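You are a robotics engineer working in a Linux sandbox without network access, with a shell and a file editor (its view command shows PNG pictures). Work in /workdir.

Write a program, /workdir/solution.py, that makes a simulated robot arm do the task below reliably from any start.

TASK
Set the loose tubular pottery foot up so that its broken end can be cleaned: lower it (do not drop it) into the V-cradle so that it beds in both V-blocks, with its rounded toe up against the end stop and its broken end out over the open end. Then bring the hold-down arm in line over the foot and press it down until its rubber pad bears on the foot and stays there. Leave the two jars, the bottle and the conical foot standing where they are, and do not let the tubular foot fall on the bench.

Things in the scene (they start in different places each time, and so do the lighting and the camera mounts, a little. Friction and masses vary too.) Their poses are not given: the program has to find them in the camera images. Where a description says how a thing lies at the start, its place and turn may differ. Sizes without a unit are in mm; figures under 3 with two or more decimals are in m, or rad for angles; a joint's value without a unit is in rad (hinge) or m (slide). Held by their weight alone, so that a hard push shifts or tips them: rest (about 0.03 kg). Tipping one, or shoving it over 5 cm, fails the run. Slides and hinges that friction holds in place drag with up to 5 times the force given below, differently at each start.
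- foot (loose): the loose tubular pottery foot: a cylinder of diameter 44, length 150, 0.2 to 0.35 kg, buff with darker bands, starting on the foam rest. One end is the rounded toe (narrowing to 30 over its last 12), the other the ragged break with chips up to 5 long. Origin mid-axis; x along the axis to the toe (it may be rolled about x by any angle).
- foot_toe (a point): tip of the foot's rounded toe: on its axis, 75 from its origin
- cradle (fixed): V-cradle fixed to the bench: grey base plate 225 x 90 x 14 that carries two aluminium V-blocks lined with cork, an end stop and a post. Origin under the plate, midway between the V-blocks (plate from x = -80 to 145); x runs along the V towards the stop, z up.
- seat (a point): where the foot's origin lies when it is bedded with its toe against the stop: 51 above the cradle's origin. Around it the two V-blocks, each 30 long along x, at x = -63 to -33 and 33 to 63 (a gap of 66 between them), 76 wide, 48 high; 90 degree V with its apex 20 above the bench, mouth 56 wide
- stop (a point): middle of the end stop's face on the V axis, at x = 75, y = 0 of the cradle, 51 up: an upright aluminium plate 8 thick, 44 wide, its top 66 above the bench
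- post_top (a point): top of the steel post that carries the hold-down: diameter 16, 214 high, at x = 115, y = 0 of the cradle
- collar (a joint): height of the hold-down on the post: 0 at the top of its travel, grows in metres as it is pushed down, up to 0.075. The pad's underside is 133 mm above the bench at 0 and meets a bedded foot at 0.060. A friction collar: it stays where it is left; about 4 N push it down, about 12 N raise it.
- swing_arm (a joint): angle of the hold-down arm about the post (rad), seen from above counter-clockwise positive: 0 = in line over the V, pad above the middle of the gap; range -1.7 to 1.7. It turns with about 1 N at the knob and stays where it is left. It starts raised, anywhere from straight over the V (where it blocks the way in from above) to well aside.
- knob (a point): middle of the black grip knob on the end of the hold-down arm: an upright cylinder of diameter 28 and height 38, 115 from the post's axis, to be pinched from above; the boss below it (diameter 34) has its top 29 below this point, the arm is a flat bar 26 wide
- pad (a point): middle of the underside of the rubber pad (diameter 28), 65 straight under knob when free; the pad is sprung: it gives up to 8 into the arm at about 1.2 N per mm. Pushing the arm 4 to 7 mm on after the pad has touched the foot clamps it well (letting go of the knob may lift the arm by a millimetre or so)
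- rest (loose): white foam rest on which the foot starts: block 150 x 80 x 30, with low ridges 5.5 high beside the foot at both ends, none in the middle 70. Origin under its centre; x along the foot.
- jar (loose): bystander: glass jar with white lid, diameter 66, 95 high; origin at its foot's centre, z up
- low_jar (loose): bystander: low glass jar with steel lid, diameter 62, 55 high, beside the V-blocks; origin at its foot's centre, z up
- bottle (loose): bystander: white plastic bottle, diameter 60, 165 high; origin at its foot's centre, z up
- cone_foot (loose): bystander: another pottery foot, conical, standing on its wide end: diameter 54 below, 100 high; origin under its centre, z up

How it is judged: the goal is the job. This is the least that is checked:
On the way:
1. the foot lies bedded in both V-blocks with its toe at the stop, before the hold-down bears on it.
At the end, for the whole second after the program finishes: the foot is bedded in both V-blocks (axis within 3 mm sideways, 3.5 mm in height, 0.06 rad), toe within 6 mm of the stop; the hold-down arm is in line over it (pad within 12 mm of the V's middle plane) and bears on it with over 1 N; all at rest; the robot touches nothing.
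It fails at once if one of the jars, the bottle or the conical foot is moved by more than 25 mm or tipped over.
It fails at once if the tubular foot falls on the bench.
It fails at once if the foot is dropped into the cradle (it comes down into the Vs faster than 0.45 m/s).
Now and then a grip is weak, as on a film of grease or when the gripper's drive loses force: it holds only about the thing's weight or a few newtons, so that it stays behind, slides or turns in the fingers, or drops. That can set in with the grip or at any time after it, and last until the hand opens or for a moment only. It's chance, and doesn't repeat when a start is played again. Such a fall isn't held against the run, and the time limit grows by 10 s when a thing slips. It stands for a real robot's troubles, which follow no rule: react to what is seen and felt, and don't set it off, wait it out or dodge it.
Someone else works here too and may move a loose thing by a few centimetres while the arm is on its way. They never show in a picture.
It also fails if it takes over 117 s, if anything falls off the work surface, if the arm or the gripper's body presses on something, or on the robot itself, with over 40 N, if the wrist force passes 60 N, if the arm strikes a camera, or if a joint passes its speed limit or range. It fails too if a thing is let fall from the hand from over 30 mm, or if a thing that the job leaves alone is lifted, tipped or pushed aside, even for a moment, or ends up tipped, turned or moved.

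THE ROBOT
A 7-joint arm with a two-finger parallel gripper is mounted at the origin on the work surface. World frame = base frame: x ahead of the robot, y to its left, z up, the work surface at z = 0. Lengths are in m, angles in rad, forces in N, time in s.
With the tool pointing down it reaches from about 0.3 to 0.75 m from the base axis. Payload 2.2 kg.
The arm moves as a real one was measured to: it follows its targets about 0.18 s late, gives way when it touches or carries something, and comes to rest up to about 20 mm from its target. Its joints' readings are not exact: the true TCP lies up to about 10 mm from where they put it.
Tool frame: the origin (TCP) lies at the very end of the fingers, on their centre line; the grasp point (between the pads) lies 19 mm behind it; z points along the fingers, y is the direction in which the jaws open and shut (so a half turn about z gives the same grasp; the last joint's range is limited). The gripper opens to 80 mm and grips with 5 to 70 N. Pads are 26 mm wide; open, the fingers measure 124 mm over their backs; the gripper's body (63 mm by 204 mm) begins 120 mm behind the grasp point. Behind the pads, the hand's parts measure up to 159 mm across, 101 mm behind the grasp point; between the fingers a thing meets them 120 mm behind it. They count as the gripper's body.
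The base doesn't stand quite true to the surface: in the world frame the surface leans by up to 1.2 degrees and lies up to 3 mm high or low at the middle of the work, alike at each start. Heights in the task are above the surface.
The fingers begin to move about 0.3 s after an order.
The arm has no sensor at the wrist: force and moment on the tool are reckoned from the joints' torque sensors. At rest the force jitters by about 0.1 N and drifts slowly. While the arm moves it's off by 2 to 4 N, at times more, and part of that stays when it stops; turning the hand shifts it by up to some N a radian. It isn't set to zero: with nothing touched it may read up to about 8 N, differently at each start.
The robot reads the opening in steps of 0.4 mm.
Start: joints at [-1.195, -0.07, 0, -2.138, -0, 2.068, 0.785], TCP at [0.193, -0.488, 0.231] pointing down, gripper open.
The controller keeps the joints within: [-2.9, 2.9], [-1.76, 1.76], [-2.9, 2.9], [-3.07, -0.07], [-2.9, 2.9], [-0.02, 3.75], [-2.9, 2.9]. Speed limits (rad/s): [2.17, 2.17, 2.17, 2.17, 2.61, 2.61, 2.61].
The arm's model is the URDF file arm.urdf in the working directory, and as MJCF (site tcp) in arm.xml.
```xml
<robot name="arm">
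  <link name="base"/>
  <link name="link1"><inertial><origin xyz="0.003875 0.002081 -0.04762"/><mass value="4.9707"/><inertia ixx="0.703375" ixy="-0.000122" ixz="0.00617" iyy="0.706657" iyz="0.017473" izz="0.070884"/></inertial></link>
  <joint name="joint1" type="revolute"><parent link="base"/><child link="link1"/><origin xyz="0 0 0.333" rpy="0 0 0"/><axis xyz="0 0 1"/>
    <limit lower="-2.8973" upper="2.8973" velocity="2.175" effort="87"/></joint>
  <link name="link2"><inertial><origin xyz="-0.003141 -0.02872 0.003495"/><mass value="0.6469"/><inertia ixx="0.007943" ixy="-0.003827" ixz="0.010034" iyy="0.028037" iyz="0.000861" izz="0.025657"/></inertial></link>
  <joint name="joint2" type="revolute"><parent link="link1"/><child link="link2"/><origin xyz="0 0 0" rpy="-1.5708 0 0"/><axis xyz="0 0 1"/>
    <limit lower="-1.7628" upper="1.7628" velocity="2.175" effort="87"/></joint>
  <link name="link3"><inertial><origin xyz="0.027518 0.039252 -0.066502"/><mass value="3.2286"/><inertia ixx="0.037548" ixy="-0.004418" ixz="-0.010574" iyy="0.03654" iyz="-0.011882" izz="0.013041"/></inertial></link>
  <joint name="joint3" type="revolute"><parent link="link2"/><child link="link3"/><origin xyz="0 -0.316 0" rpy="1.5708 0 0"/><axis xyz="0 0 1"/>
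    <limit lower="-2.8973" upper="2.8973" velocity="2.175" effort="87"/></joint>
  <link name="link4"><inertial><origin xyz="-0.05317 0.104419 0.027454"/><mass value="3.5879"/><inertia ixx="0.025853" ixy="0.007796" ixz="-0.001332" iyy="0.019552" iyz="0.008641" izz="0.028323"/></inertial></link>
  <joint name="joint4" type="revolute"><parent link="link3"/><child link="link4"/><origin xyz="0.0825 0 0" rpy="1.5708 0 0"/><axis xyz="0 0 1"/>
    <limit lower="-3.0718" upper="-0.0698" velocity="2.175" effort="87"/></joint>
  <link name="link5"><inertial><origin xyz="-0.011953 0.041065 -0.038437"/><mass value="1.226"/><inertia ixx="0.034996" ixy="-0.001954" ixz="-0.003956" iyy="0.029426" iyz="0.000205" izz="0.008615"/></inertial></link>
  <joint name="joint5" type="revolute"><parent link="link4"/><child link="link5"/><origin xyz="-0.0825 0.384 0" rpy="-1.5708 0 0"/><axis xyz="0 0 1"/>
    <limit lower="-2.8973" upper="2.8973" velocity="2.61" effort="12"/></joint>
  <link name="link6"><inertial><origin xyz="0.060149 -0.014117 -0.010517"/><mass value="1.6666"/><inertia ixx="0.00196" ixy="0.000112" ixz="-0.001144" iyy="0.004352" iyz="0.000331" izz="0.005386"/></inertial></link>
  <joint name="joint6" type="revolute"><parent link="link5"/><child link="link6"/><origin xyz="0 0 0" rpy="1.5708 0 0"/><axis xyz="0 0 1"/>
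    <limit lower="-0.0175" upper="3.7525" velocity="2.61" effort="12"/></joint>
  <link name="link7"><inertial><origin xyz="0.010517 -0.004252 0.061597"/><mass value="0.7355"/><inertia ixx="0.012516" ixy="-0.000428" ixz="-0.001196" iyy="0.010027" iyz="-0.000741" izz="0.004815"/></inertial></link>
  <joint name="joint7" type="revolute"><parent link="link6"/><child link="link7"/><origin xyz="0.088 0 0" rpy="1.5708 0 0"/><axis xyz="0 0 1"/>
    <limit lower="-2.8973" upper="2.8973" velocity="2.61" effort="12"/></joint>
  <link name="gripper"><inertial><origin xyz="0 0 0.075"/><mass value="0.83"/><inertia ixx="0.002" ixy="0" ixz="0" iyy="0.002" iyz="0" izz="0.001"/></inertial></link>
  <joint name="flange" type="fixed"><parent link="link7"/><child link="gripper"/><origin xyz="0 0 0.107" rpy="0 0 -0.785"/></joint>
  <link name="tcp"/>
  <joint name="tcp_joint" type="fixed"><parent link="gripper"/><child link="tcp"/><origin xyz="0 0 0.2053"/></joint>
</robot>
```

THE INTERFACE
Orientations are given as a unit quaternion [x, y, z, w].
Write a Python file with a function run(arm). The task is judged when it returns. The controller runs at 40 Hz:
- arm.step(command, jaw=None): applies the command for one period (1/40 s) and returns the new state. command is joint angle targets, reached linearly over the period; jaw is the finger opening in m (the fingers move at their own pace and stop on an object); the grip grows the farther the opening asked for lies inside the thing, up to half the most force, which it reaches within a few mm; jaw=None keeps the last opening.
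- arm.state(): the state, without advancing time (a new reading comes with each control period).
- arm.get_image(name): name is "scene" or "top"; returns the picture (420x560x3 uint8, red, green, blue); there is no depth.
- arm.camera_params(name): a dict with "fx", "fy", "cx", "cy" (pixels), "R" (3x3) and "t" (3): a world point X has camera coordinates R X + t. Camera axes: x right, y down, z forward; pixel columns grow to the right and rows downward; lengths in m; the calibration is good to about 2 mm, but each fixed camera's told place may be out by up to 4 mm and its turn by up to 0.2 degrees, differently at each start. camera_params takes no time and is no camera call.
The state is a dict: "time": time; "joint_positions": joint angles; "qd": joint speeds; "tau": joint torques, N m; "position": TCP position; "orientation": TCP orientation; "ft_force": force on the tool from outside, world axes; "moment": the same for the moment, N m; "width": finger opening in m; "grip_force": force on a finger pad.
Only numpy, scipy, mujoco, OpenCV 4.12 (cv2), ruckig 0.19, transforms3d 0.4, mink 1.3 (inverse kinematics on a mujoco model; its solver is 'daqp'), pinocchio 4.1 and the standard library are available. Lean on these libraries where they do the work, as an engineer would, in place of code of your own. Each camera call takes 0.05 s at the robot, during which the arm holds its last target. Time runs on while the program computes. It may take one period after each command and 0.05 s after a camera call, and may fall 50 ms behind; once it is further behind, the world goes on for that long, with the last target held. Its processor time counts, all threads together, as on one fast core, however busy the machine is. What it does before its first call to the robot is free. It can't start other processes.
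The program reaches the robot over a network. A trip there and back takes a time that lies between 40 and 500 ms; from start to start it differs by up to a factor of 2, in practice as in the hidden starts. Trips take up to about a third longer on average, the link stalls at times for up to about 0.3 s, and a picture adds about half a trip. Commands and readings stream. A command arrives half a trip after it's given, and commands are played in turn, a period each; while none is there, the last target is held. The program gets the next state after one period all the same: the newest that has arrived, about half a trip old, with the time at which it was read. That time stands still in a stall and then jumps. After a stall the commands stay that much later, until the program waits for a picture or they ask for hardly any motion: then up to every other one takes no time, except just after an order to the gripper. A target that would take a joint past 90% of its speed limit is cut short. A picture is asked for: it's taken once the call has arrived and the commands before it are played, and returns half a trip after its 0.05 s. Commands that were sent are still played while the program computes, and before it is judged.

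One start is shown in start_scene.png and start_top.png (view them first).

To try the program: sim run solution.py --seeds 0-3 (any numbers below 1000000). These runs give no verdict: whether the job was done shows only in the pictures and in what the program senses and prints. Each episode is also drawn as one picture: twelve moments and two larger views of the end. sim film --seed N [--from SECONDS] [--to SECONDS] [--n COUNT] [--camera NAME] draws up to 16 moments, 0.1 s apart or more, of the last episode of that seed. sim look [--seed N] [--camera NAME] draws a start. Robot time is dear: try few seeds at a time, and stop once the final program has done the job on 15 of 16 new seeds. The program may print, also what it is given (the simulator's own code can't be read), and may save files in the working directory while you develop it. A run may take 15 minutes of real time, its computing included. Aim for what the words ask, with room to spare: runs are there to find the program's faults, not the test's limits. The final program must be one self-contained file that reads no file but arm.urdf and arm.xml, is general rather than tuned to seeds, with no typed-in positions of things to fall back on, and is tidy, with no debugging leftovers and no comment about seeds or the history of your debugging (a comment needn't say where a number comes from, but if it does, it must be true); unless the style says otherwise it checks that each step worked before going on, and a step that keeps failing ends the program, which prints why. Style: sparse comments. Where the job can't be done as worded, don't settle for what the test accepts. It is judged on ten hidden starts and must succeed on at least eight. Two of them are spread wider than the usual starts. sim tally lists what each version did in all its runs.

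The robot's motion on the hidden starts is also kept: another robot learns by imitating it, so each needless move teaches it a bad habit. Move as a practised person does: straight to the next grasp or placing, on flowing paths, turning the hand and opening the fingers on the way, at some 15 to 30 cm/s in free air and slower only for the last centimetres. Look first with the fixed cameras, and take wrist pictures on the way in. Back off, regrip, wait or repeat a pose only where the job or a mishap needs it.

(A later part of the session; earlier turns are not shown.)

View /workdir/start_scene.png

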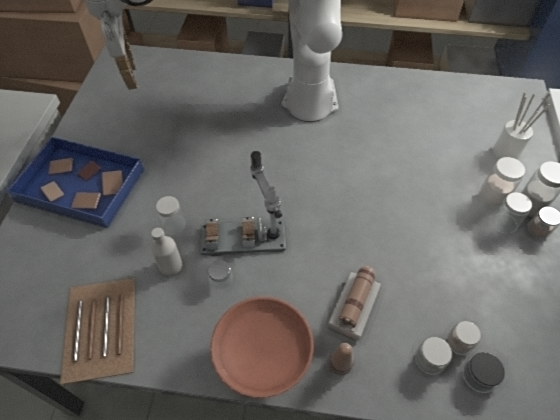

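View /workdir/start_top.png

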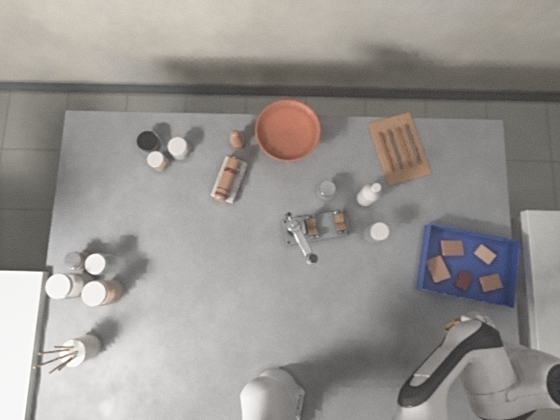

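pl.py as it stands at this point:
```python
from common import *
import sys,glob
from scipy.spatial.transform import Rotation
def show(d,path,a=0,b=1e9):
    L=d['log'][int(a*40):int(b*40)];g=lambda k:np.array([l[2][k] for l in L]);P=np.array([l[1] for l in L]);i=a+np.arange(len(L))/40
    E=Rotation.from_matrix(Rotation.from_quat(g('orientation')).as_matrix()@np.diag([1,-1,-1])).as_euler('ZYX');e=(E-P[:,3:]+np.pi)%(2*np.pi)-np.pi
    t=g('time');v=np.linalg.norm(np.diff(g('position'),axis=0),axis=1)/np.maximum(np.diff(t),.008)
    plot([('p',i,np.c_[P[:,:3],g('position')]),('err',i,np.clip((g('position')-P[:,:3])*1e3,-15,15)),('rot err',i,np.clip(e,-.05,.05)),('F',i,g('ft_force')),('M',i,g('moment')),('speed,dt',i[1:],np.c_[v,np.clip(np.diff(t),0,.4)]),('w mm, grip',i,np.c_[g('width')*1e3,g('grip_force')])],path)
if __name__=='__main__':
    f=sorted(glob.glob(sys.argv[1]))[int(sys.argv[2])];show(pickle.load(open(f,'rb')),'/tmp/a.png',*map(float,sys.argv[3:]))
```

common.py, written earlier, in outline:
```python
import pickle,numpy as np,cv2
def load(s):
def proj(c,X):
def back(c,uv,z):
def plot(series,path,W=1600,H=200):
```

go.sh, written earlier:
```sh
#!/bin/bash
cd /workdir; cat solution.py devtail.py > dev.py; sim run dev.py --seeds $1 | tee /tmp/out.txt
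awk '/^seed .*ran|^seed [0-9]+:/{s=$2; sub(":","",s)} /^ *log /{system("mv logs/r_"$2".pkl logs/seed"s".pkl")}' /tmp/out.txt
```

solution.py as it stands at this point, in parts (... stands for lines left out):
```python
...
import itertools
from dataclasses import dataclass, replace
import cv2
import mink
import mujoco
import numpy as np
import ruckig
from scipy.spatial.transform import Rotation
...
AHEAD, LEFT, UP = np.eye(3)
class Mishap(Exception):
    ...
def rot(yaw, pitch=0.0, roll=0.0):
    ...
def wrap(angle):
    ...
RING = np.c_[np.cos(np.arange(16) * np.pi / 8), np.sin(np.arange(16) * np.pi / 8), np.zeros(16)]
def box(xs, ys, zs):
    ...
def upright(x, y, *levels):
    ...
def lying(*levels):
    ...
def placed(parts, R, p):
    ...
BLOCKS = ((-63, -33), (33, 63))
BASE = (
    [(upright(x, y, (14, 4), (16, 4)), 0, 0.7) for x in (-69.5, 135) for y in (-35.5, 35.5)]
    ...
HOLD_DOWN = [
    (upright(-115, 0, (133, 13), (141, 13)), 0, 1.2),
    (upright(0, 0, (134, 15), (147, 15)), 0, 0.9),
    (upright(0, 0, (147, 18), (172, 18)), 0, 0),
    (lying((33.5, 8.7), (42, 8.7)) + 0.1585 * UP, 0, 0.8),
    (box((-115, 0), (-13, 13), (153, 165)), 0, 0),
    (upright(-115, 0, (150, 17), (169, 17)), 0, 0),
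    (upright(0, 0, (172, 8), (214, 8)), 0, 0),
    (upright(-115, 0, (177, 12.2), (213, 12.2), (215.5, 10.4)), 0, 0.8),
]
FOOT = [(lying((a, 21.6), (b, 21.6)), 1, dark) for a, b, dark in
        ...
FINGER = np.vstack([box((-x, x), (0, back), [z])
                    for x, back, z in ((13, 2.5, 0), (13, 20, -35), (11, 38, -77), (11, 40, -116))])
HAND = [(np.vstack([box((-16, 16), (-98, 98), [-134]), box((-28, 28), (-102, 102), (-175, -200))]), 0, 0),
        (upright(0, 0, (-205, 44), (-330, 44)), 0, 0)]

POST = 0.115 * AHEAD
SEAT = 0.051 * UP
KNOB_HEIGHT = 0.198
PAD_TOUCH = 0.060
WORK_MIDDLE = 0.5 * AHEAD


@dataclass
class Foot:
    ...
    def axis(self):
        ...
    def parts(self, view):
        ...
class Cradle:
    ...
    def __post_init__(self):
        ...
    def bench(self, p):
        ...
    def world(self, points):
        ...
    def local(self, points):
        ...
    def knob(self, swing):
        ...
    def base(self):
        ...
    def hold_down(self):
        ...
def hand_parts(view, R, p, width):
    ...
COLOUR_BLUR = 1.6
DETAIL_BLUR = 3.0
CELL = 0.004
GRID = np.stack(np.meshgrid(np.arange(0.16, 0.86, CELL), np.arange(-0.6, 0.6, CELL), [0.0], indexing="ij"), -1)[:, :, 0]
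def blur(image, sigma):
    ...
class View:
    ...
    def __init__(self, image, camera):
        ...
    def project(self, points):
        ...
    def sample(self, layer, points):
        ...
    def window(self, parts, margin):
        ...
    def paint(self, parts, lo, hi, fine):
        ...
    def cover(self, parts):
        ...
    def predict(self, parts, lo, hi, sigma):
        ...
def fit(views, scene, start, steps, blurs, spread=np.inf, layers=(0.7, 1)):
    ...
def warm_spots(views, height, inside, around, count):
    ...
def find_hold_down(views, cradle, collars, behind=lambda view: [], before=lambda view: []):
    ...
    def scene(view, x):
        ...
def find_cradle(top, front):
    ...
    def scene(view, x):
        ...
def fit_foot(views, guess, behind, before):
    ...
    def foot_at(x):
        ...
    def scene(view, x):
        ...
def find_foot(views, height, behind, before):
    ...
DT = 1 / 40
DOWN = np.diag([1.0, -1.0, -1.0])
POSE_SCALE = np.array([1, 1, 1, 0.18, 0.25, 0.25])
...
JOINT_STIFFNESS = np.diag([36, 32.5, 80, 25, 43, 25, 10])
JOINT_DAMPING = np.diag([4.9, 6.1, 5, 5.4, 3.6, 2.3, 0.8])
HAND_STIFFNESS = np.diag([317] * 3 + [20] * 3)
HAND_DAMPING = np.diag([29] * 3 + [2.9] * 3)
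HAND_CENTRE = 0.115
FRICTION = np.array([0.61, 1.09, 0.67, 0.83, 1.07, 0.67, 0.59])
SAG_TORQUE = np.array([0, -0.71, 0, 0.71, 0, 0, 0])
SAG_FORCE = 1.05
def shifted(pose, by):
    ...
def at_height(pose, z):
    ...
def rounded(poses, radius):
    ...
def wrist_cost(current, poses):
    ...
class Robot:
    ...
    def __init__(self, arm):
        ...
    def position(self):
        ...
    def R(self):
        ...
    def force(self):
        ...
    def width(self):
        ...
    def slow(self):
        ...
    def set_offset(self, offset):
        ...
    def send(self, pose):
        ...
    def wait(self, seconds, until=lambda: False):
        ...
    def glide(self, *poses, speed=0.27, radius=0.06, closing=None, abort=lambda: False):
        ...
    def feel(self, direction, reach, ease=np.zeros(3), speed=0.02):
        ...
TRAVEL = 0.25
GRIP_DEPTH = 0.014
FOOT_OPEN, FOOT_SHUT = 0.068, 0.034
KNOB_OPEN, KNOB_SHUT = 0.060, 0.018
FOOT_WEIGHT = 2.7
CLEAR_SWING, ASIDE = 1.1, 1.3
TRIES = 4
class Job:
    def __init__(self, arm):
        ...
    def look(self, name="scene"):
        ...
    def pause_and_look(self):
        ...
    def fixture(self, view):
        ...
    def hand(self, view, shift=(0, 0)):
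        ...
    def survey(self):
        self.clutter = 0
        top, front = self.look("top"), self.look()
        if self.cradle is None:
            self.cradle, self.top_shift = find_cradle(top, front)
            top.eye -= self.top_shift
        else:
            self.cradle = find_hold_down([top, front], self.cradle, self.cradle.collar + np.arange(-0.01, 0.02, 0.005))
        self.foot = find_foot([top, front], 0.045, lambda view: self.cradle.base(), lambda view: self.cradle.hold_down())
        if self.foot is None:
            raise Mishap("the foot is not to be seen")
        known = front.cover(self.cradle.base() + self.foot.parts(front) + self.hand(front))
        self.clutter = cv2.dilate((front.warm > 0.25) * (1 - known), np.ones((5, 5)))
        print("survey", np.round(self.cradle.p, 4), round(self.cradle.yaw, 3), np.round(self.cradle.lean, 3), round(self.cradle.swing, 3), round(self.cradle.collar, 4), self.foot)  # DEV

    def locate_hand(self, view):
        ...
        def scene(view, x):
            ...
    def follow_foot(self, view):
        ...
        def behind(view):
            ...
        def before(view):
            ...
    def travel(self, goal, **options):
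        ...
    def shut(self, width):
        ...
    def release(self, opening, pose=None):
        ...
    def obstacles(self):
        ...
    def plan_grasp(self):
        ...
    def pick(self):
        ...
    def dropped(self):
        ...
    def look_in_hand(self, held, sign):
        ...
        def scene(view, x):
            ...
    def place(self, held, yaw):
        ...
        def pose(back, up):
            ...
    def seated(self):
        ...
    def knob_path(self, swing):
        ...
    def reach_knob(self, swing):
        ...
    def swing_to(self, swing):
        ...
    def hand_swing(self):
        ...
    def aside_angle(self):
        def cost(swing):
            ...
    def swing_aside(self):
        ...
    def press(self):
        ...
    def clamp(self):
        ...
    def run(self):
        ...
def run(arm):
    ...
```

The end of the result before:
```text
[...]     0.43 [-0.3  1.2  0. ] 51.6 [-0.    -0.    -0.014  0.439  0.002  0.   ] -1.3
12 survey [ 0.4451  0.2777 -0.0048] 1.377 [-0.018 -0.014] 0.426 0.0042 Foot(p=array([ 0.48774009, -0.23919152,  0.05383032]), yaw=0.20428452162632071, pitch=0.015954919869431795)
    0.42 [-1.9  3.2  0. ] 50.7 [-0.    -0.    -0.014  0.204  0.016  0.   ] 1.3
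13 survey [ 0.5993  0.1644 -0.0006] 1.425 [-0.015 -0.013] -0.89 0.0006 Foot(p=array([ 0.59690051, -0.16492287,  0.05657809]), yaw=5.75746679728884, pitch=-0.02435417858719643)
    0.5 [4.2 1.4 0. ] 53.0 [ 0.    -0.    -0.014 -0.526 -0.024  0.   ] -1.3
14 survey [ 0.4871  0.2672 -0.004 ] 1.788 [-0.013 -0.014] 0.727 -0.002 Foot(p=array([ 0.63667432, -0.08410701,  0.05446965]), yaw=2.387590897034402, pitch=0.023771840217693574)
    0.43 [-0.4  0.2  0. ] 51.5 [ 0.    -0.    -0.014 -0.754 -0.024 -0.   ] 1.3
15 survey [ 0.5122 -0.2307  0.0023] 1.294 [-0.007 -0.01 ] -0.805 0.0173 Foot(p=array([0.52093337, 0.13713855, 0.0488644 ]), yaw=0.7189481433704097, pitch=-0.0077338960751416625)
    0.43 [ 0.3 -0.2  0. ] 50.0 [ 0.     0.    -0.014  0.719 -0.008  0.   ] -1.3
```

```bash
cd /workdir; python - <<'E'
s=open('solution.py').read()
s=s.replace('''            raise Mishap("the foot is not to be seen")
''','''            raise Mishap("the foot is not to be seen")
        for level in self.cradle.bench(self.foot.p) + LYING_HEIGHTS:
            if abs(self.foot.p[2] - level) < 0.007 and abs(self.foot.pitch) < 0.07:
                self.foot = Foot(np.r_[self.foot.p[:2], level], self.foot.yaw)
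''')
s=s.replace("KNOB_HEIGHT =","LYING_HEIGHTS = np.array([0.022, 0.052])\nKNOB_HEIGHT =")
open('solution.py','w').write(s)
E
./go.sh 0,2
```

```text
seed 0: ran (25.27 s, 0.97 s of it while the program computed)
  peaks (forces smoothed over 0.04 s; joint_speed as a share of its limit): {'wrist_N': 7.15, 'joint_speed': 0.47}
  printed:
    survey [ 0.5577 -0.1005  0.0015] 1.278 [-0.01  -0.009] 0.181 0.0131 Foot(p=array([0.62201155, 0.22385105, 0.05120452]), yaw=np.float64(2.2173348652371905), pitch=0.0)
    hand 4.5 [-12.5   6. ] [0.97 0.  ]
    shut 6.2 0.0253 35.0 [-0.6  0.  -2.3]
    aside 8.5 1.295
    hand 11.5 [-12.6  10.6] [0.97 0.  ]
    foot Foot(p=array([0.62280291, 0.22431277, 0.05120452]), yaw=np.float64(2.2021022362549756), pitch=np.float64(0.0)) 0.9
    shut 13.2 0.0412 35.0 [ 0.5  0.7 -2.4]
    in hand [-0.2  0.  16.4] [ 0.4 -5.4  3.7 16.2 78.1] [0.99 0.3 ]
    stop True 18.9 [-1.7  1.1 57.2]
    bed True 19.7 [-1.8  2.  53.5]
    hand 23.5 [-9.6  9.6] [0.97 0.  ]
    Stopped: the foot is not where it was
    log 1799215018.80
seed 2: ran (32.63 s, 0.77 s of it while the program computed)
  peaks (forces smoothed over 0.04 s; joint_speed as a share of its limit): {'wrist_N': 15.28, 'joint_speed': 0.64}
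  printed:
    survey [ 0.5364 -0.0939  0.0011] 1.326 [-0.011 -0.008] -0.94 0.0009 Foot(p=array([0.57003386, 0.23844412, 0.05097515]), yaw=np.float64(0.32271509505578466), pitch=0.0)
    hand 4.5 [-2.2 10.4] [0.98 0.  ]
    shut 6.2 0.0253 34.8 [ 0.4 -0.2 -1.3]
    aside 7.9 -1.303
    hand 10.7 [-6.7  9.3] [0.99 0.  ]
    foot Foot(p=array([0.5704135 , 0.23836766, 0.05097515]), yaw=np.float64(0.3212988178993794), pitch=np.float64(0.0)) 0.4
    shut 12.4 0.0412 35.0 [ 1.2  1.  -2. ]
    in hand [-1.5 -0.  16. ] [ 2.3  0.3 -4.6 15.8 95.5] [0.98 0.24]
    stop True 17.9 [-3.6  0.2 58.1]
    bed True 18.8 [-3.4  2.3 53. ]
    hand 22.5 [-3.9  9.5] [0.98 0.  ]
    foot Foot(p=array([ 0.53577226, -0.09426299,  0.05212055]), yaw=np.float64(1.3182553400002908), pitch=np.float64(0.0)) 0.8
    seated [-0.8 -0.1 -0. ] -0.008
    shut 24.1 0.0253 34.5 [ 0.1 -0.5 -1.7]
    press 28.3 3.6 [1.2 3.9] 11.3 [ -1.    4.  120.4]
    final -0.028 0.0631
    foot Foot(p=array([ 0.53575087, -0.09482416,  0.05212055]), yaw=np.float64(1.3296223815367945), pitch=np.float64(0.0)) 0.6
    seated [-1.3 -0.2 -0. ] 0.004
    log 1799215022.31
seed 0 drawn, picture: /workdir/pics/film_23_0.png
seed 2 drawn, picture: /workdir/pics/film_23_2.png
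2 run
```

View /workdir/pics/film_23_2.png

```bash
cd /workdir; python pl.py logs/seed2.pkl 0; cat > pics.py <<'E'
from common import *
import sys,solution as S
rows=[]
for s in sys.argv[1:]:
    d=pickle.load(open(f'logs/seed{s}.pkl','rb'));T=[]
    for n,im,st,k in d['pics']:
        if n!='scene' or k==0:continue
        v=S.View(im,d['cam'][n]);c=np.round(v.project(st['position']*[1,1,.6]))
        T.append(np.uint8(np.clip(cv2.resize(cv2.getRectSubPix(im,(131,131),tuple(map(float,c))),(390,390),interpolation=cv2.INTER_CUBIC)*1.3,0,255)))
    T+=[T[0]*0]*(-len(T)%5)
    rows+=[np.hstack(T[i:i+5]) for i in range(0,len(T),5)]
cv2.imwrite('/tmp/b.png',np.vstack(rows)[...,::-1])
E
python pics.py 0 2
```

View /tmp/a.png

View /tmp/b.png

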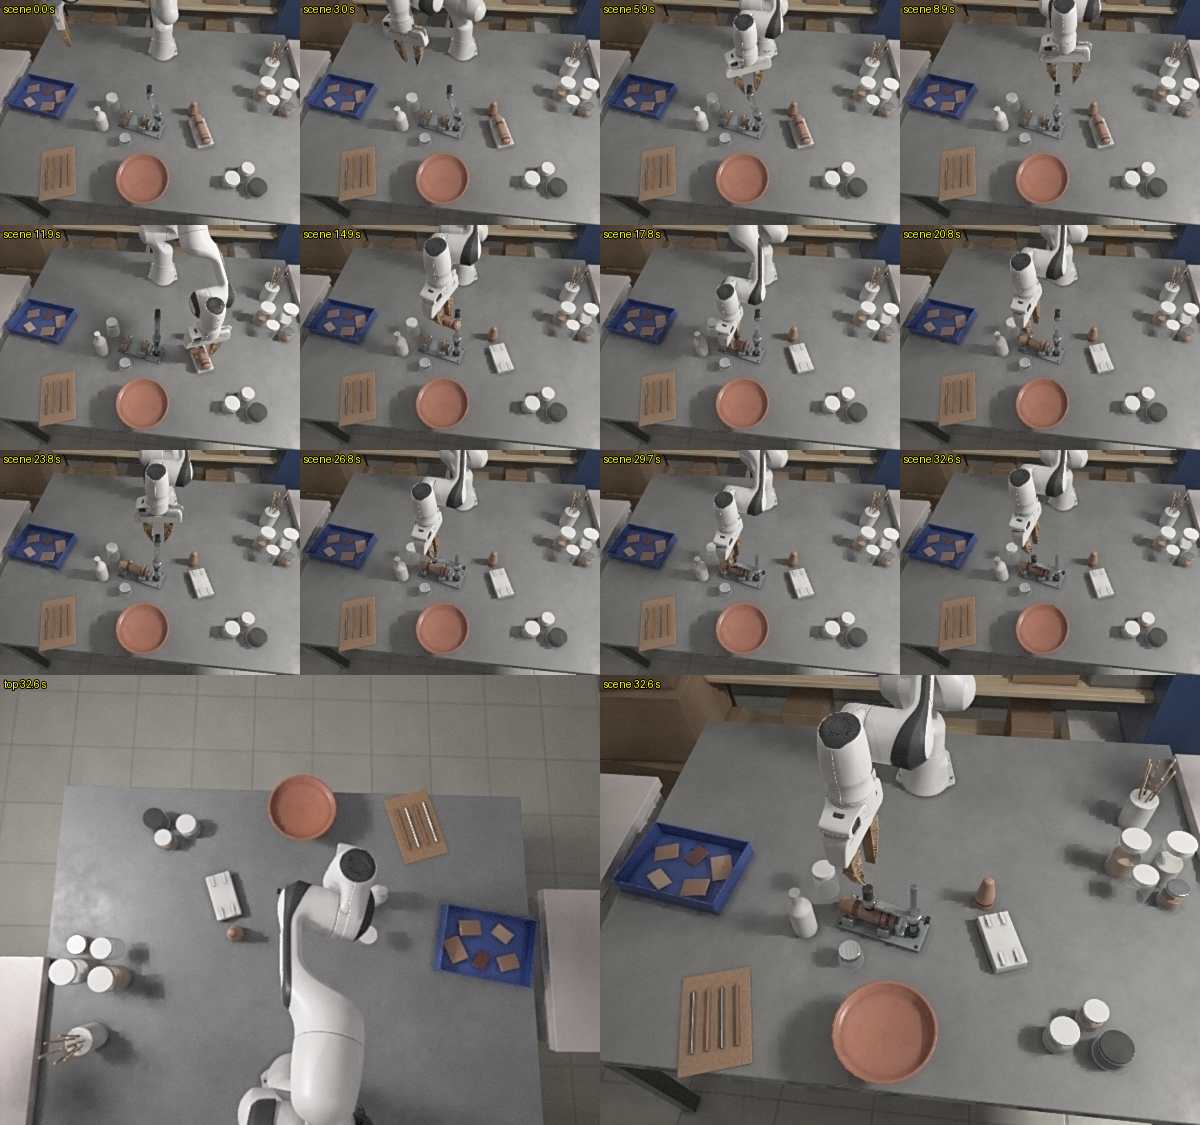

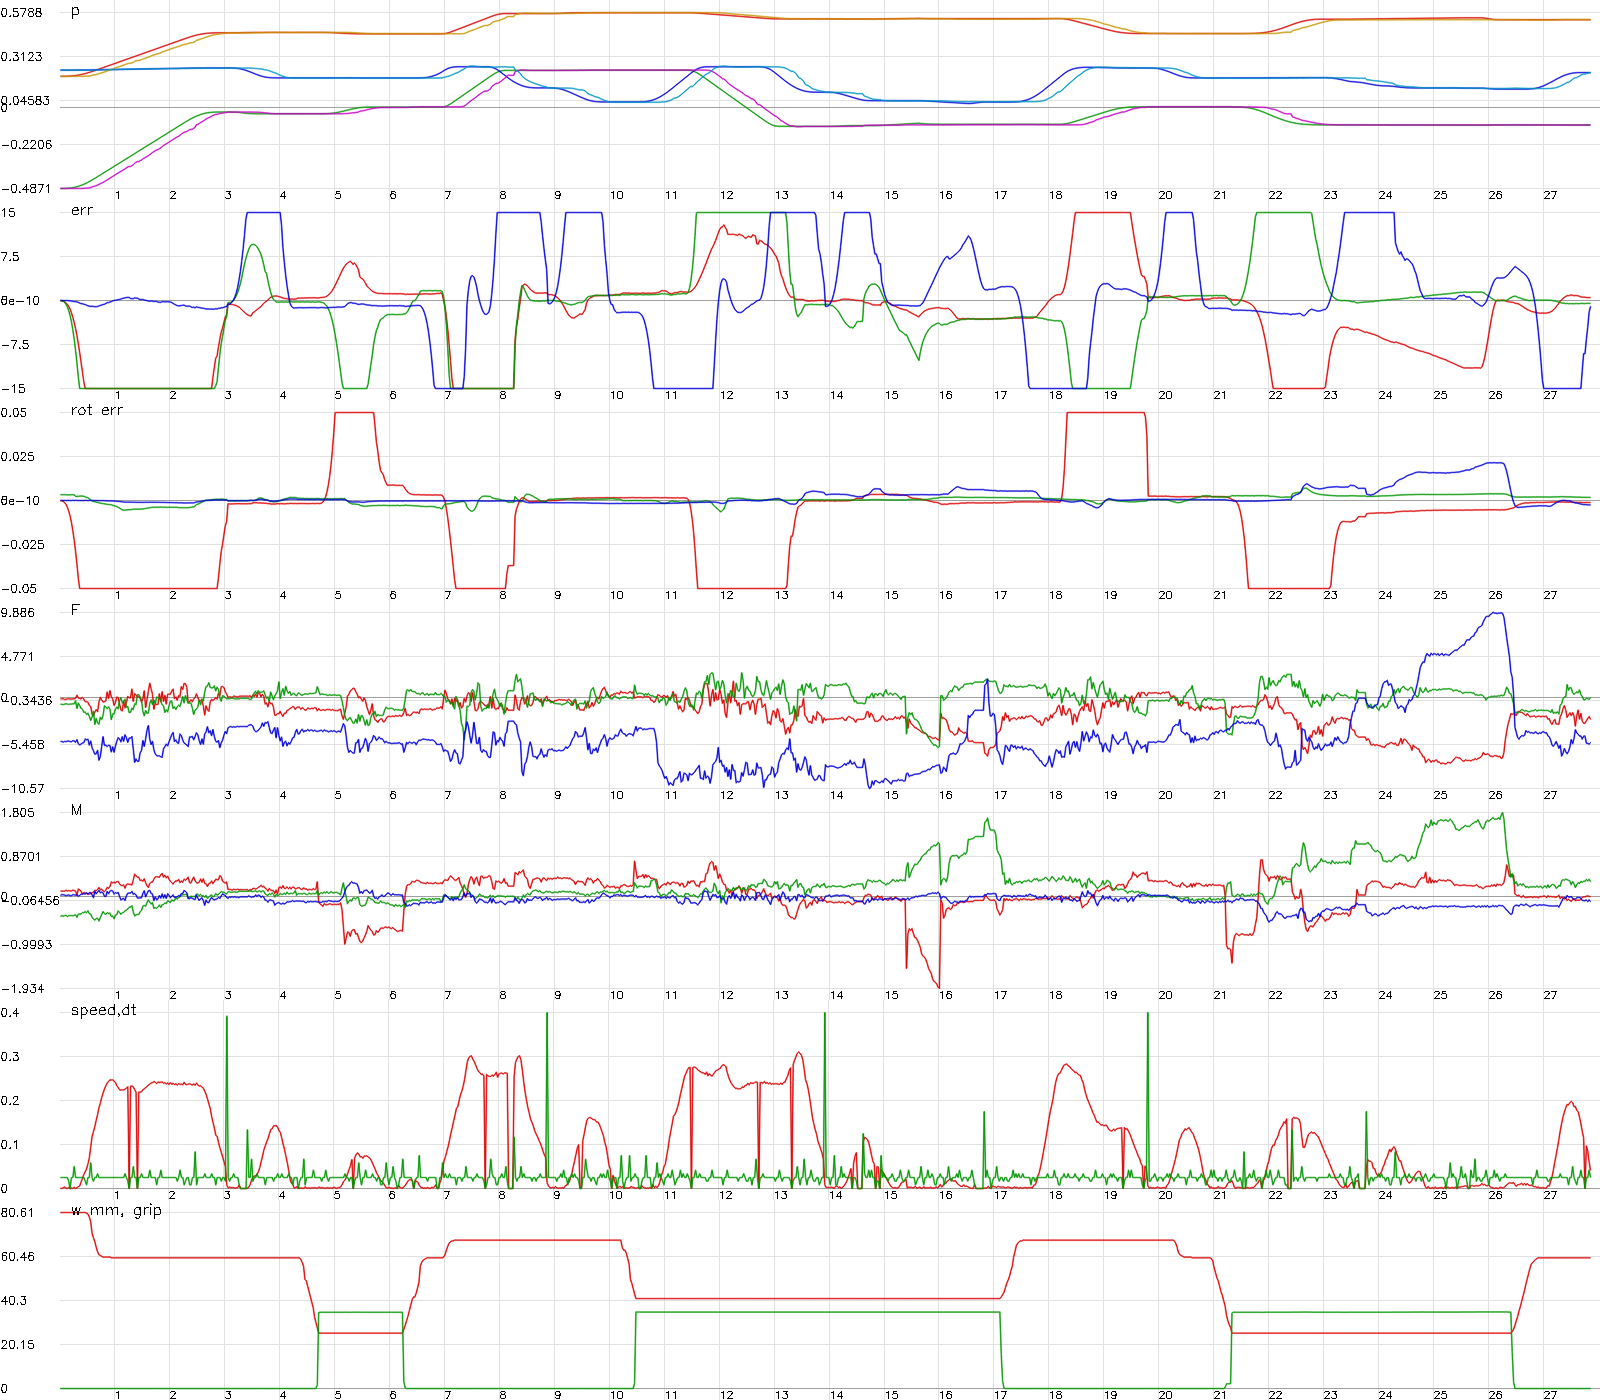

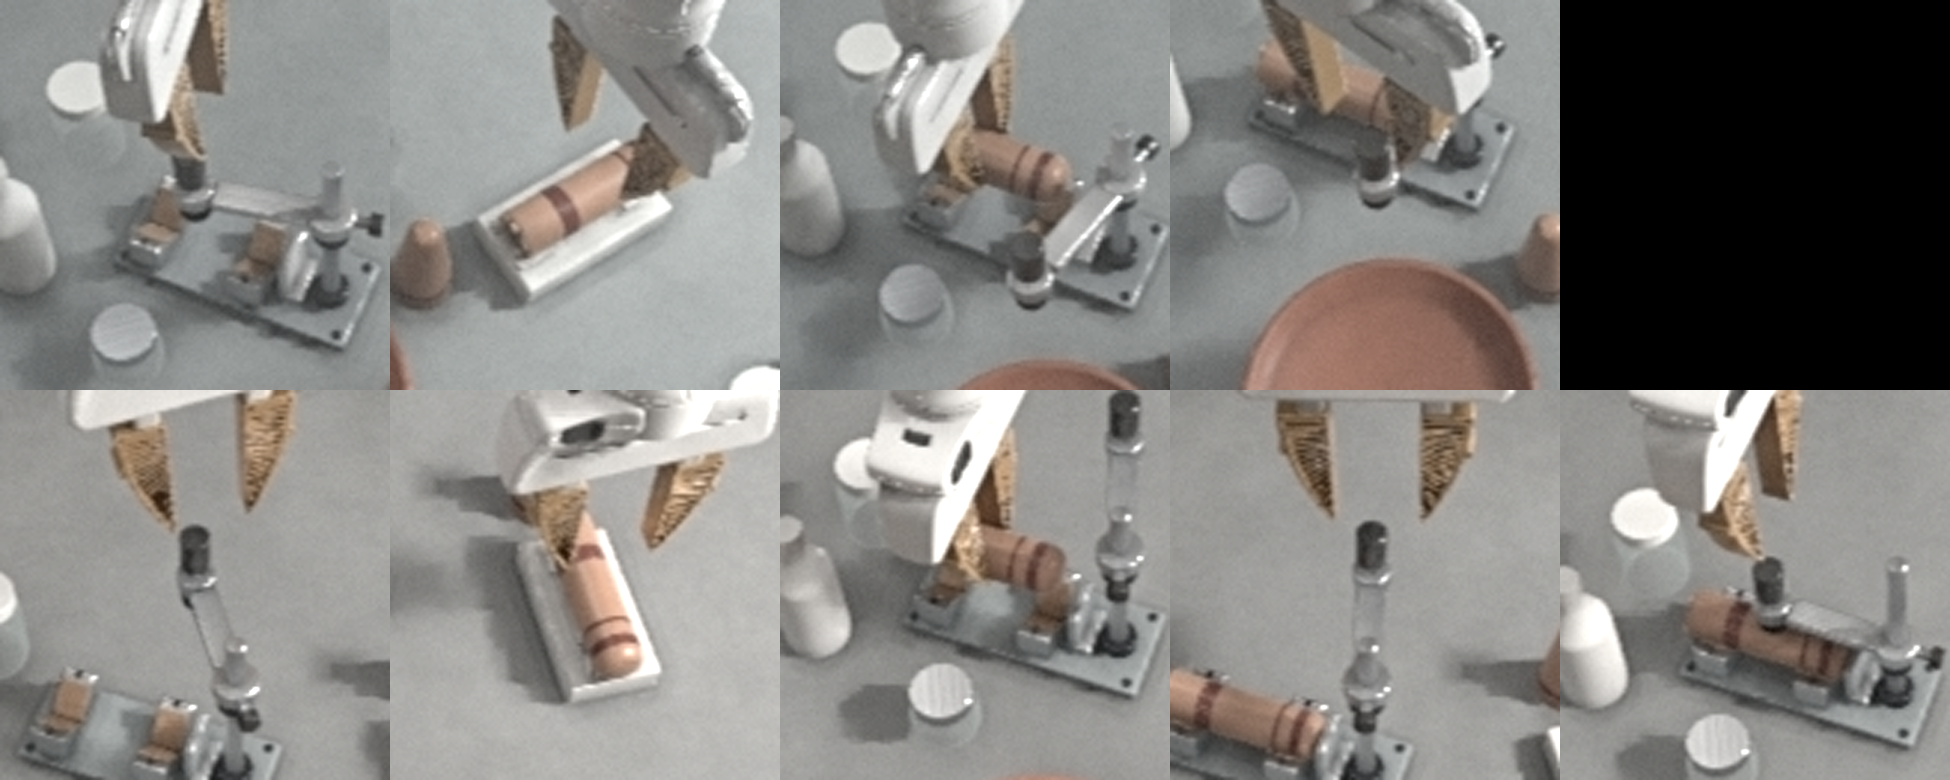

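```bash
cd /workdir; python - <<'E'
from common import *
d=pickle.load(open('logs/seed2.pkl','rb'));L=d['log']
for k in list(range(590,690,3))+list(range(915,1070,2)):
    c,p,s,o,l=L[k];print(k,round(s['time'],2),np.round(p[:3]*1e3,1),np.round(s['position']*1e3,1),np.round(s['ft_force'],1),round(l,1),np.round(np.abs(s['qd']).max(),3),round(s['width'],4))
E
```

```text
590 17.07 [ 539.3 -106.4   44.5] [ 538.8 -103.7   58.4] [ -1.8   0.3 -10.5] 2.7 0.176 0.0412
593 17.16 [ 539.3 -106.4   44.4] [ 538.6 -103.6   52.3] [-2.8  0.4 -9.7] 2.7 0.109 0.0412
596 17.19 [ 539.5 -105.8   44.4] [ 538.7 -103.6   50.7] [-2.6  0.5 -9.9] 2.7 0.114 0.0412
599 17.29 [ 539.8 -104.4   44.4] [ 539.5 -103.8   46.6] [-2.2  0.1 -9.9] 2.7 0.103 0.0412
602 17.38 [ 540.2 -103.    44.4] [ 539.9 -103.8   44.2] [-2.7  0.5 -9.6] 2.7 0.049 0.0412
605 17.44 [ 540.6 -101.5   44.4] [ 539.9 -103.8   43.6] [ -2.5   0.4 -10. ] 2.7 0.011 0.0412
608 17.52 [ 540.9 -100.1   44.4] [ 539.9 -103.8   43.6] [-2.2  0.5 -9.7] 2.7 0.002 0.0412
611 17.58 [541.3 -98.6  44.4] [ 539.9 -103.7   43.5] [-2.5 -0.  -9.6] 2.7 0.014 0.0412
614 17.67 [541.6 -97.2  44.3] [ 540.1 -102.8   43.5] [-2.4  0.1 -9.7] 2.7 0.035 0.0412
617 17.73 [542.  -95.7  44.3] [ 540.2 -102.    43.5] [-3.6 -2.4 -8.8] 2.7 0.015 0.0412
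620 17.82 [542.4 -94.2  44.3] [ 540.2 -102.1   43.4] [-3.1 -1.8 -9.1] 2.7 0.007 0.0412
623 17.88 [542.7 -92.8  44.3] [ 540.2 -102.1   43.4] [-3.5 -2.6 -8.9] 2.7 0.005 0.0412
626 17.95 [542.7 -93.1  44.2] [ 540.2 -102.    43.4] [-3.9 -3.3 -8.8] 2.7 0.005 0.0412
629 18.03 [542.  -95.6  43.3] [ 540.2 -101.9   43.4] [-4.1 -4.1 -8.6] 2.7 0.007 0.0412
632 18.12 [541.7 -96.9  41.8] [ 540.2 -101.9   43.4] [-4.6 -4.7 -8.3] 2.7 0.014 0.0412
635 18.21 [541.6 -97.5  40.3] [ 540.2 -101.8   43.4] [-4.7 -5.4 -8. ] 2.7 0.017 0.0412
638 18.25 [541.5 -97.8  38.9] [ 540.2 -101.8   43.4] [-4.8 -5.6 -7.9] 2.7 0.023 0.0412
641 18.33 [541.4 -98.   37.4] [ 540.1 -102.2   43.3] [-1.8  0.2 -8.8] 2.7 0.006 0.0412
644 18.39 [541.4 -98.1  35.9] [ 540.  -102.2   43.1] [-2.5 -0.2 -8.3] 2.7 0.019 0.0412
647 18.49 [541.4 -98.2  34.4] [ 540.  -102.    41.4] [-3.7  0.6 -6.8] 2.7 0.034 0.0412
650 18.56 [541.4 -98.2  32.9] [ 539.2 -101.8   40.4] [-4.2  1.1 -6.5] 2.7 0.015 0.0412
653 18.64 [541.4 -98.2  31.4] [ 538.3 -101.6   39.5] [-4.2  1.2 -6.4] 2.7 0.021 0.0412
656 18.73 [541.4 -98.2  29.9] [ 538.2 -101.5   38.8] [-3.9  1.2 -5.4] 2.7 0.024 0.0412
659 18.8 [541.4 -98.2  28.4] [ 538.3 -101.4   38.5] [-4.   1.5 -4.8] 2.7 0.023 0.0412
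662 18.87 [541.4 -98.2  27.5] [ 538.3 -101.3   38.3] [-5.1  1.6 -2.3] 2.5 0.002 0.0412
665 18.96 [541.4 -98.2  29.7] [ 538.3 -101.3   38.3] [-5.2  1.7 -1.6] 1.8 0.003 0.0412
668 18.97 [541.4 -98.2  33. ] [ 538.2 -101.4   38.3] [-5.2  1.8 -1.5] 1.1 0.003 0.0412
671 18.97 [541.4 -98.2  35.7] [ 538.2 -101.4   38.3] [-5.2  1.8 -1.5] 0.5 0.003 0.0412
674 19.17 [541.4 -98.2  36.3] [ 538.2 -101.3   38.2] [-6.6  2.1  1.6] 0.0 0.004 0.0412
677 19.26 [541.4 -98.2  36.3] [ 538.2 -101.3   38.2] [-5.8  1.9 -2.1] 0.0 0.001 0.0412
680 19.3 [541.4 -98.2  36.3] [ 538.3 -101.3   38.3] [-5.7  1.9 -2. ] 0.0 0.001 0.0412
683 19.4 [541.4 -98.2  36.3] [ 538.3 -101.4   38.5] [-4.   0.8 -6.3] 0.0 0.009 0.0412
686 19.47 [541.4 -98.2  36.3] [ 538.3 -101.3   38.7] [-2.2  0.8 -7.8] 0.0 0.002 0.0429
689 19.53 [541.4 -98.2  36.3] [ 538.4 -101.3   38.7] [-2.3  1.3 -5.7] 0.0 0.004 0.0482
915 25.63 [ 537.5 -101.7  184.2] [510.  -92.2 182.4] [-4.  -0.4 -5.9] 0.0 1.091 0.0253
917 25.68 [ 538.  -101.8  184.2] [515.1 -94.8 182.5] [-4.2 -1.  -5.8] 0.0 0.968 0.0253
919 25.73 [ 538.1 -101.8  184.2] [519.6 -96.8 182.6] [-4.5  0.4 -5.9] 0.0 0.837 0.0253
921 25.78 [ 538.2 -101.9  184.2] [523.4 -98.4 182.7] [-3.1  0.1 -5.4] 0.0 0.7 0.0253
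923 25.83 [ 538.2 -101.9  183.6] [526.7 -99.6 182.8] [-3.2  0.2 -5.5] 0.0 0.564 0.0253
925 25.89 [ 538.2 -101.9  182.2] [ 529.7 -100.7  182.8] [-2.8  0.  -5.2] 0.1 0.41 0.0253
927 25.94 [ 538.2 -101.9  180.2] [ 531.5 -101.3  182.7] [-2.7 -0.3 -5.2] 0.1 0.28 0.0253
929 25.99 [ 538.2 -101.9  177.9] [ 532.7 -101.6  182.7] [-2.5  0.4 -5. ] -0.2 0.165 0.0253
931 26.04 [ 538.2 -101.9  174.9] [ 533.3 -101.8  182.8] [-2.5  0.4 -4.9] -0.4 0.078 0.0253
933 26.1 [ 538.2 -101.9  171.3] [ 533.6 -101.9  182.8] [-2.3  0.3 -5.2] -0.4 0.014 0.0253
935 26.13 [ 538.2 -101.9  167.6] [ 533.6 -101.9  182.9] [-2.4  0.3 -5.2] -0.3 0.002 0.0253
937 26.17 [ 538.2 -101.9  164. ] [ 533.6 -101.9  182.8] [-2.5  0.2 -5. ] -0.2 0.004 0.0253
939 26.24 [ 538.3 -101.9  160.9] [ 533.4 -102.   182.2] [-2.6 -0.  -3.1] -0.4 0.023 0.0253
941 26.28 [ 538.5 -101.9  159.5] [ 533.6 -102.2  181.7] [-3.8  0.  -1.6] -1.4 0.046 0.0253
943 26.31 [ 538.7 -102.   158. ] [ 533.8 -102.3  181.4] [-4.3 -0.3 -0.7] -2.5 0.062 0.0253
945 26.37 [ 538.9 -102.   156.5] [ 534.  -102.4  180.4] [-4.6  0.6 -0.1] -3.5 0.077 0.0253
947 26.37 [ 539.1 -102.1  154.6] [ 534.  -102.4  180.4] [-4.6  0.6 -0.1] -4.3 0.077 0.0253
949 26.37 [ 539.3 -102.1  152.1] [ 534.  -102.4  180.4] [-4.6  0.6 -0.1] -4.8 0.077 0.0253
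951 26.54 [ 539.5 -102.2  149.1] [ 534.1 -102.4  172.5] [-5.  -0.9 -0.6] -5.0 0.174 0.0253
953 26.57 [ 539.7 -102.2  145.8] [ 534.2 -102.5  170.3] [-5.  -1.  -1.1] -4.9 0.164 0.0253
955 26.62 [ 539.9 -102.3  142.6] [ 534.2 -102.5  167.3] [-5.5 -1.2 -1.2] -4.6 0.113 0.0253
957 26.67 [ 540.1 -102.3  139.8] [ 534.3 -102.5  165.4] [-5.6 -0.9 -1. ] -4.5 0.068 0.0253
959 26.72 [ 540.3 -102.4  137.4] [ 534.3 -102.5  163.8] [-5.5 -1.3 -0.8] -4.5 0.052 0.0253
961 26.77 [ 540.5 -102.4  135.6] [ 534.2 -102.5  162. ] [-5.6 -1.   0.2] -4.7 0.062 0.0253
963 26.83 [ 540.7 -102.5  134.7] [ 534.2 -102.5  159.5] [-5.7 -0.7  1.6] -5.3 0.107 0.0253
965 26.88 [ 540.9 -102.5  134.3] [ 534.2 -102.5  157.1] [-5.6 -1.1  1.8] -6.1 0.148 0.0253
967 26.93 [ 541.1 -102.6  133.7] [ 534.3 -102.5  153.3] [-5.4 -0.4  1.4] -6.6 0.185 0.0253
969 26.94 [ 541.3 -102.6  132.4] [ 534.3 -102.5  151.9] [-5.2  0.1  1.6] -6.8 0.192 0.0253
971 26.99 [ 541.5 -102.7  130.9] [ 534.4 -102.5  147.2] [-5.4  0.9  0.1] -6.7 0.201 0.0253
973 27.1 [ 541.7 -102.7  128.7] [ 534.6 -102.5  137.7] [-5.6  0.9 -0.8] -6.0 0.146 0.0253
975 27.15 [ 541.9 -102.8  126.5] [ 534.6 -102.5  134.4] [-5.2  0.6 -1.2] -5.3 0.11 0.0253
977 27.18 [ 542.1 -102.8  124.9] [ 534.7 -102.5  132.6] [-5.4  1.2 -1.1] -4.9 0.088 0.0253
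979 27.24 [ 542.3 -102.9  123.6] [ 534.7 -102.5  130.5] [-4.9  1.  -1.7] -4.6 0.05 0.0253
981 27.29 [ 542.5 -102.9  122.5] [ 534.7 -102.5  129.5] [-5.3  0.9 -0.8] -4.4 0.026 0.0253
983 27.35 [ 542.7 -103.   122.2] [ 534.7 -102.4  128.7] [-5.7  1.2 -0.4] -4.6 0.031 0.0253
985 27.4 [ 542.9 -103.   121.8] [ 534.7 -102.5  127.7] [-5.5  0.7  0.2] -4.8 0.054 0.0253
987 27.44 [ 543.1 -103.1  121.8] [ 534.7 -102.5  126.4] [-5.8  0.2  1. ] -5.2 0.067 0.0253
989 27.49 [ 543.3 -103.1  121.8] [ 534.8 -102.6  124.5] [-6.   0.3  2.5] -5.6 0.089 0.0253
991 27.53 [ 543.5 -103.2  121.9] [ 534.8 -102.5  123.1] [-6.5  0.7  3.9] -6.0 0.068 0.0253
993 27.58 [ 543.7 -103.2  121.9] [ 534.9 -102.6  122.2] [-6.9  0.8  4.1] -6.3 0.014 0.0253
995 27.64 [ 543.9 -103.3  121.9] [ 534.9 -102.5  122.2] [-7.4  0.8  5.1] -6.7 0.004 0.0253
997 27.68 [ 544.1 -103.3  121.9] [ 535.  -102.5  122.2] [-7.3  0.8  4.8] -7.1 0.003 0.0253
999 27.73 [ 544.3 -103.4  121.9] [ 535.  -102.5  122.2] [-7.3  0.9  5. ] -7.5 0.001 0.0253
1001 27.78 [ 544.5 -103.4  121.9] [ 535.  -102.5  122.2] [-7.3  0.9  5. ] -7.9 0.004 0.0253
1003 27.83 [ 544.6 -103.5  121.9] [ 535.  -102.5  122.2] [-7.5  0.9  5.1] -8.2 0.002 0.0253
1005 27.88 [ 544.8 -103.5  121.9] [ 535.  -102.5  122.2] [-7.7  0.9  5. ] -8.6 0.002 0.0253
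1007 27.93 [ 545.  -103.6  121.9] [ 535.  -102.5  122.2] [-7.6  1.   4.9] -9.0 0.002 0.0253
1009 27.95 [ 545.2 -103.6  121.9] [ 535.1 -102.5  122.3] [-7.7  1.   5. ] -9.4 0.002 0.0253
1011 28.0 [ 545.4 -103.7  121.9] [ 535.  -102.5  122.2] [-7.6  1.   4.9] -9.7 0.001 0.0253
1013 28.08 [ 545.6 -103.7  121.9] [ 535.  -102.5  122.1] [-7.5  1.   5.2] -10.1 0.002 0.0253
1015 28.14 [ 545.8 -103.8  121.9] [ 535.  -102.5  122.1] [-7.1  0.8  5.5] -10.5 0.004 0.0253
1017 28.17 [ 546.  -103.8  121.5] [ 534.9 -102.5  122. ] [-7.   0.9  5.5] -10.7 0.006 0.0253
1019 28.21 [ 546.2 -103.9  121.1] [ 534.9 -102.5  121.9] [-7.   0.7  5.8] -10.8 0.007 0.0253
1021 28.28 [ 546.4 -103.9  120.8] [ 534.9 -102.5  121.6] [-7.4  0.5  6.1] -11.1 0.014 0.0253
1023 28.34 [ 546.4 -103.9  120.6] [ 535.  -102.5  121.3] [-7.3  0.6  6.4] -11.2 0.015 0.0253
1025 28.36 [ 546.4 -103.9  120.6] [ 535.  -102.5  121.2] [-7.3  0.6  6.7] -11.2 0.018 0.0253
1027 28.4 [ 546.4 -103.9  120.6] [ 534.9 -102.5  120.9] [-7.4  0.6  7. ] -11.2 0.017 0.0253
1029 28.45 [ 546.4 -103.9  120.6] [ 535.  -102.5  120.6] [-7.2  0.5  7.1] -11.2 0.016 0.0253
1031 28.53 [ 546.4 -103.9  120.6] [ 535.  -102.5  120.2] [-7.2  0.3  7.6] -11.2 0.016 0.0253
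1033 28.58 [ 546.4 -103.9  120.6] [ 535.  -102.5  119.9] [-7.   0.3  8.2] -11.2 0.018 0.0253
1035 28.62 [ 546.2 -103.9  120.5] [ 534.9 -102.5  119.6] [-6.8  0.3  8.4] -10.2 0.023 0.0253
1037 28.67 [ 544.6 -103.7  119.7] [ 534.9 -102.5  119.1] [-6.6 -0.   9.1] -8.4 0.023 0.0253
1039 28.73 [ 542.1 -103.4  118.4] [ 535.  -102.5  118.7] [-6.6 -0.1  9.4] -6.5 0.011 0.0253
1041 28.77 [ 539.3 -103.   116.9] [ 534.9 -102.5  118.5] [-6.8  0.1  9.7] -4.7 0.003 0.0253
1043 28.82 [ 536.7 -102.7  115.7] [ 534.9 -102.5  118.5] [-6.9  0.1  9.9] -2.8 0.001 0.0253
1045 28.88 [ 535.2 -102.5  114.8] [ 535.  -102.5  118.6] [-6.8  0.1  9.8] -0.9 0.002 0.0253
1047 28.94 [ 534.9 -102.5  114.7] [ 535.  -102.5  118.6] [-6.9  0.2  9.8] -0.0 0.003 0.0253
1049 28.98 [ 534.9 -102.5  114.7] [ 535.  -102.5  118.6] [-7.1  0.3  9.8] -0.0 0.001 0.0253
1051 29.03 [ 534.9 -102.5  114.7] [ 535.  -102.5  118.6] [-6.4  0.3  9.3] -0.0 0.043 0.0253
1053 29.09 [ 534.9 -102.5  114.7] [ 534.8 -102.4  118.9] [-3.9  1.2  7. ] -0.0 0.176 0.0253
1055 29.14 [ 534.9 -102.5  114.7] [ 534.7 -102.1  119.4] [-2.5  0.5  4.8] -0.0 0.212 0.0253
1057 29.19 [ 534.9 -102.5  114.7] [ 534.6 -101.9  120. ] [-1.9 -0.1  2.4] -0.0 0.168 0.026
1059 29.24 [ 534.9 -102.5  114.7] [ 534.5 -101.7  120.5] [-2.  -1.8 -3.4] -0.0 0.076 0.0289
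1061 29.29 [ 534.9 -102.5  114.7] [ 534.4 -101.9  120.2] [-1.7 -1.8 -4.7] -0.0 0.025 0.0331
1063 29.34 [ 534.9 -102.5  114.7] [ 534.1 -102.1  119.8] [-1.7 -1.5 -4.6] -0.0 0.019 0.0377
1065 29.39 [ 534.9 -102.5  114.7] [ 533.9 -102.2  119.5] [-1.9 -1.5 -4.5] -0.0 0.02 0.0426
1067 29.44 [ 534.9 -102.5  114.8] [ 533.6 -102.4  119.1] [-2.1 -1.5 -3.8] -0.0 0.02 0.0479
1069 29.49 [ 534.9 -102.5  115.1] [ 533.3 -102.5  118.7] [-2.1 -1.7 -4. ] -0.0 0.018 0.0528
```

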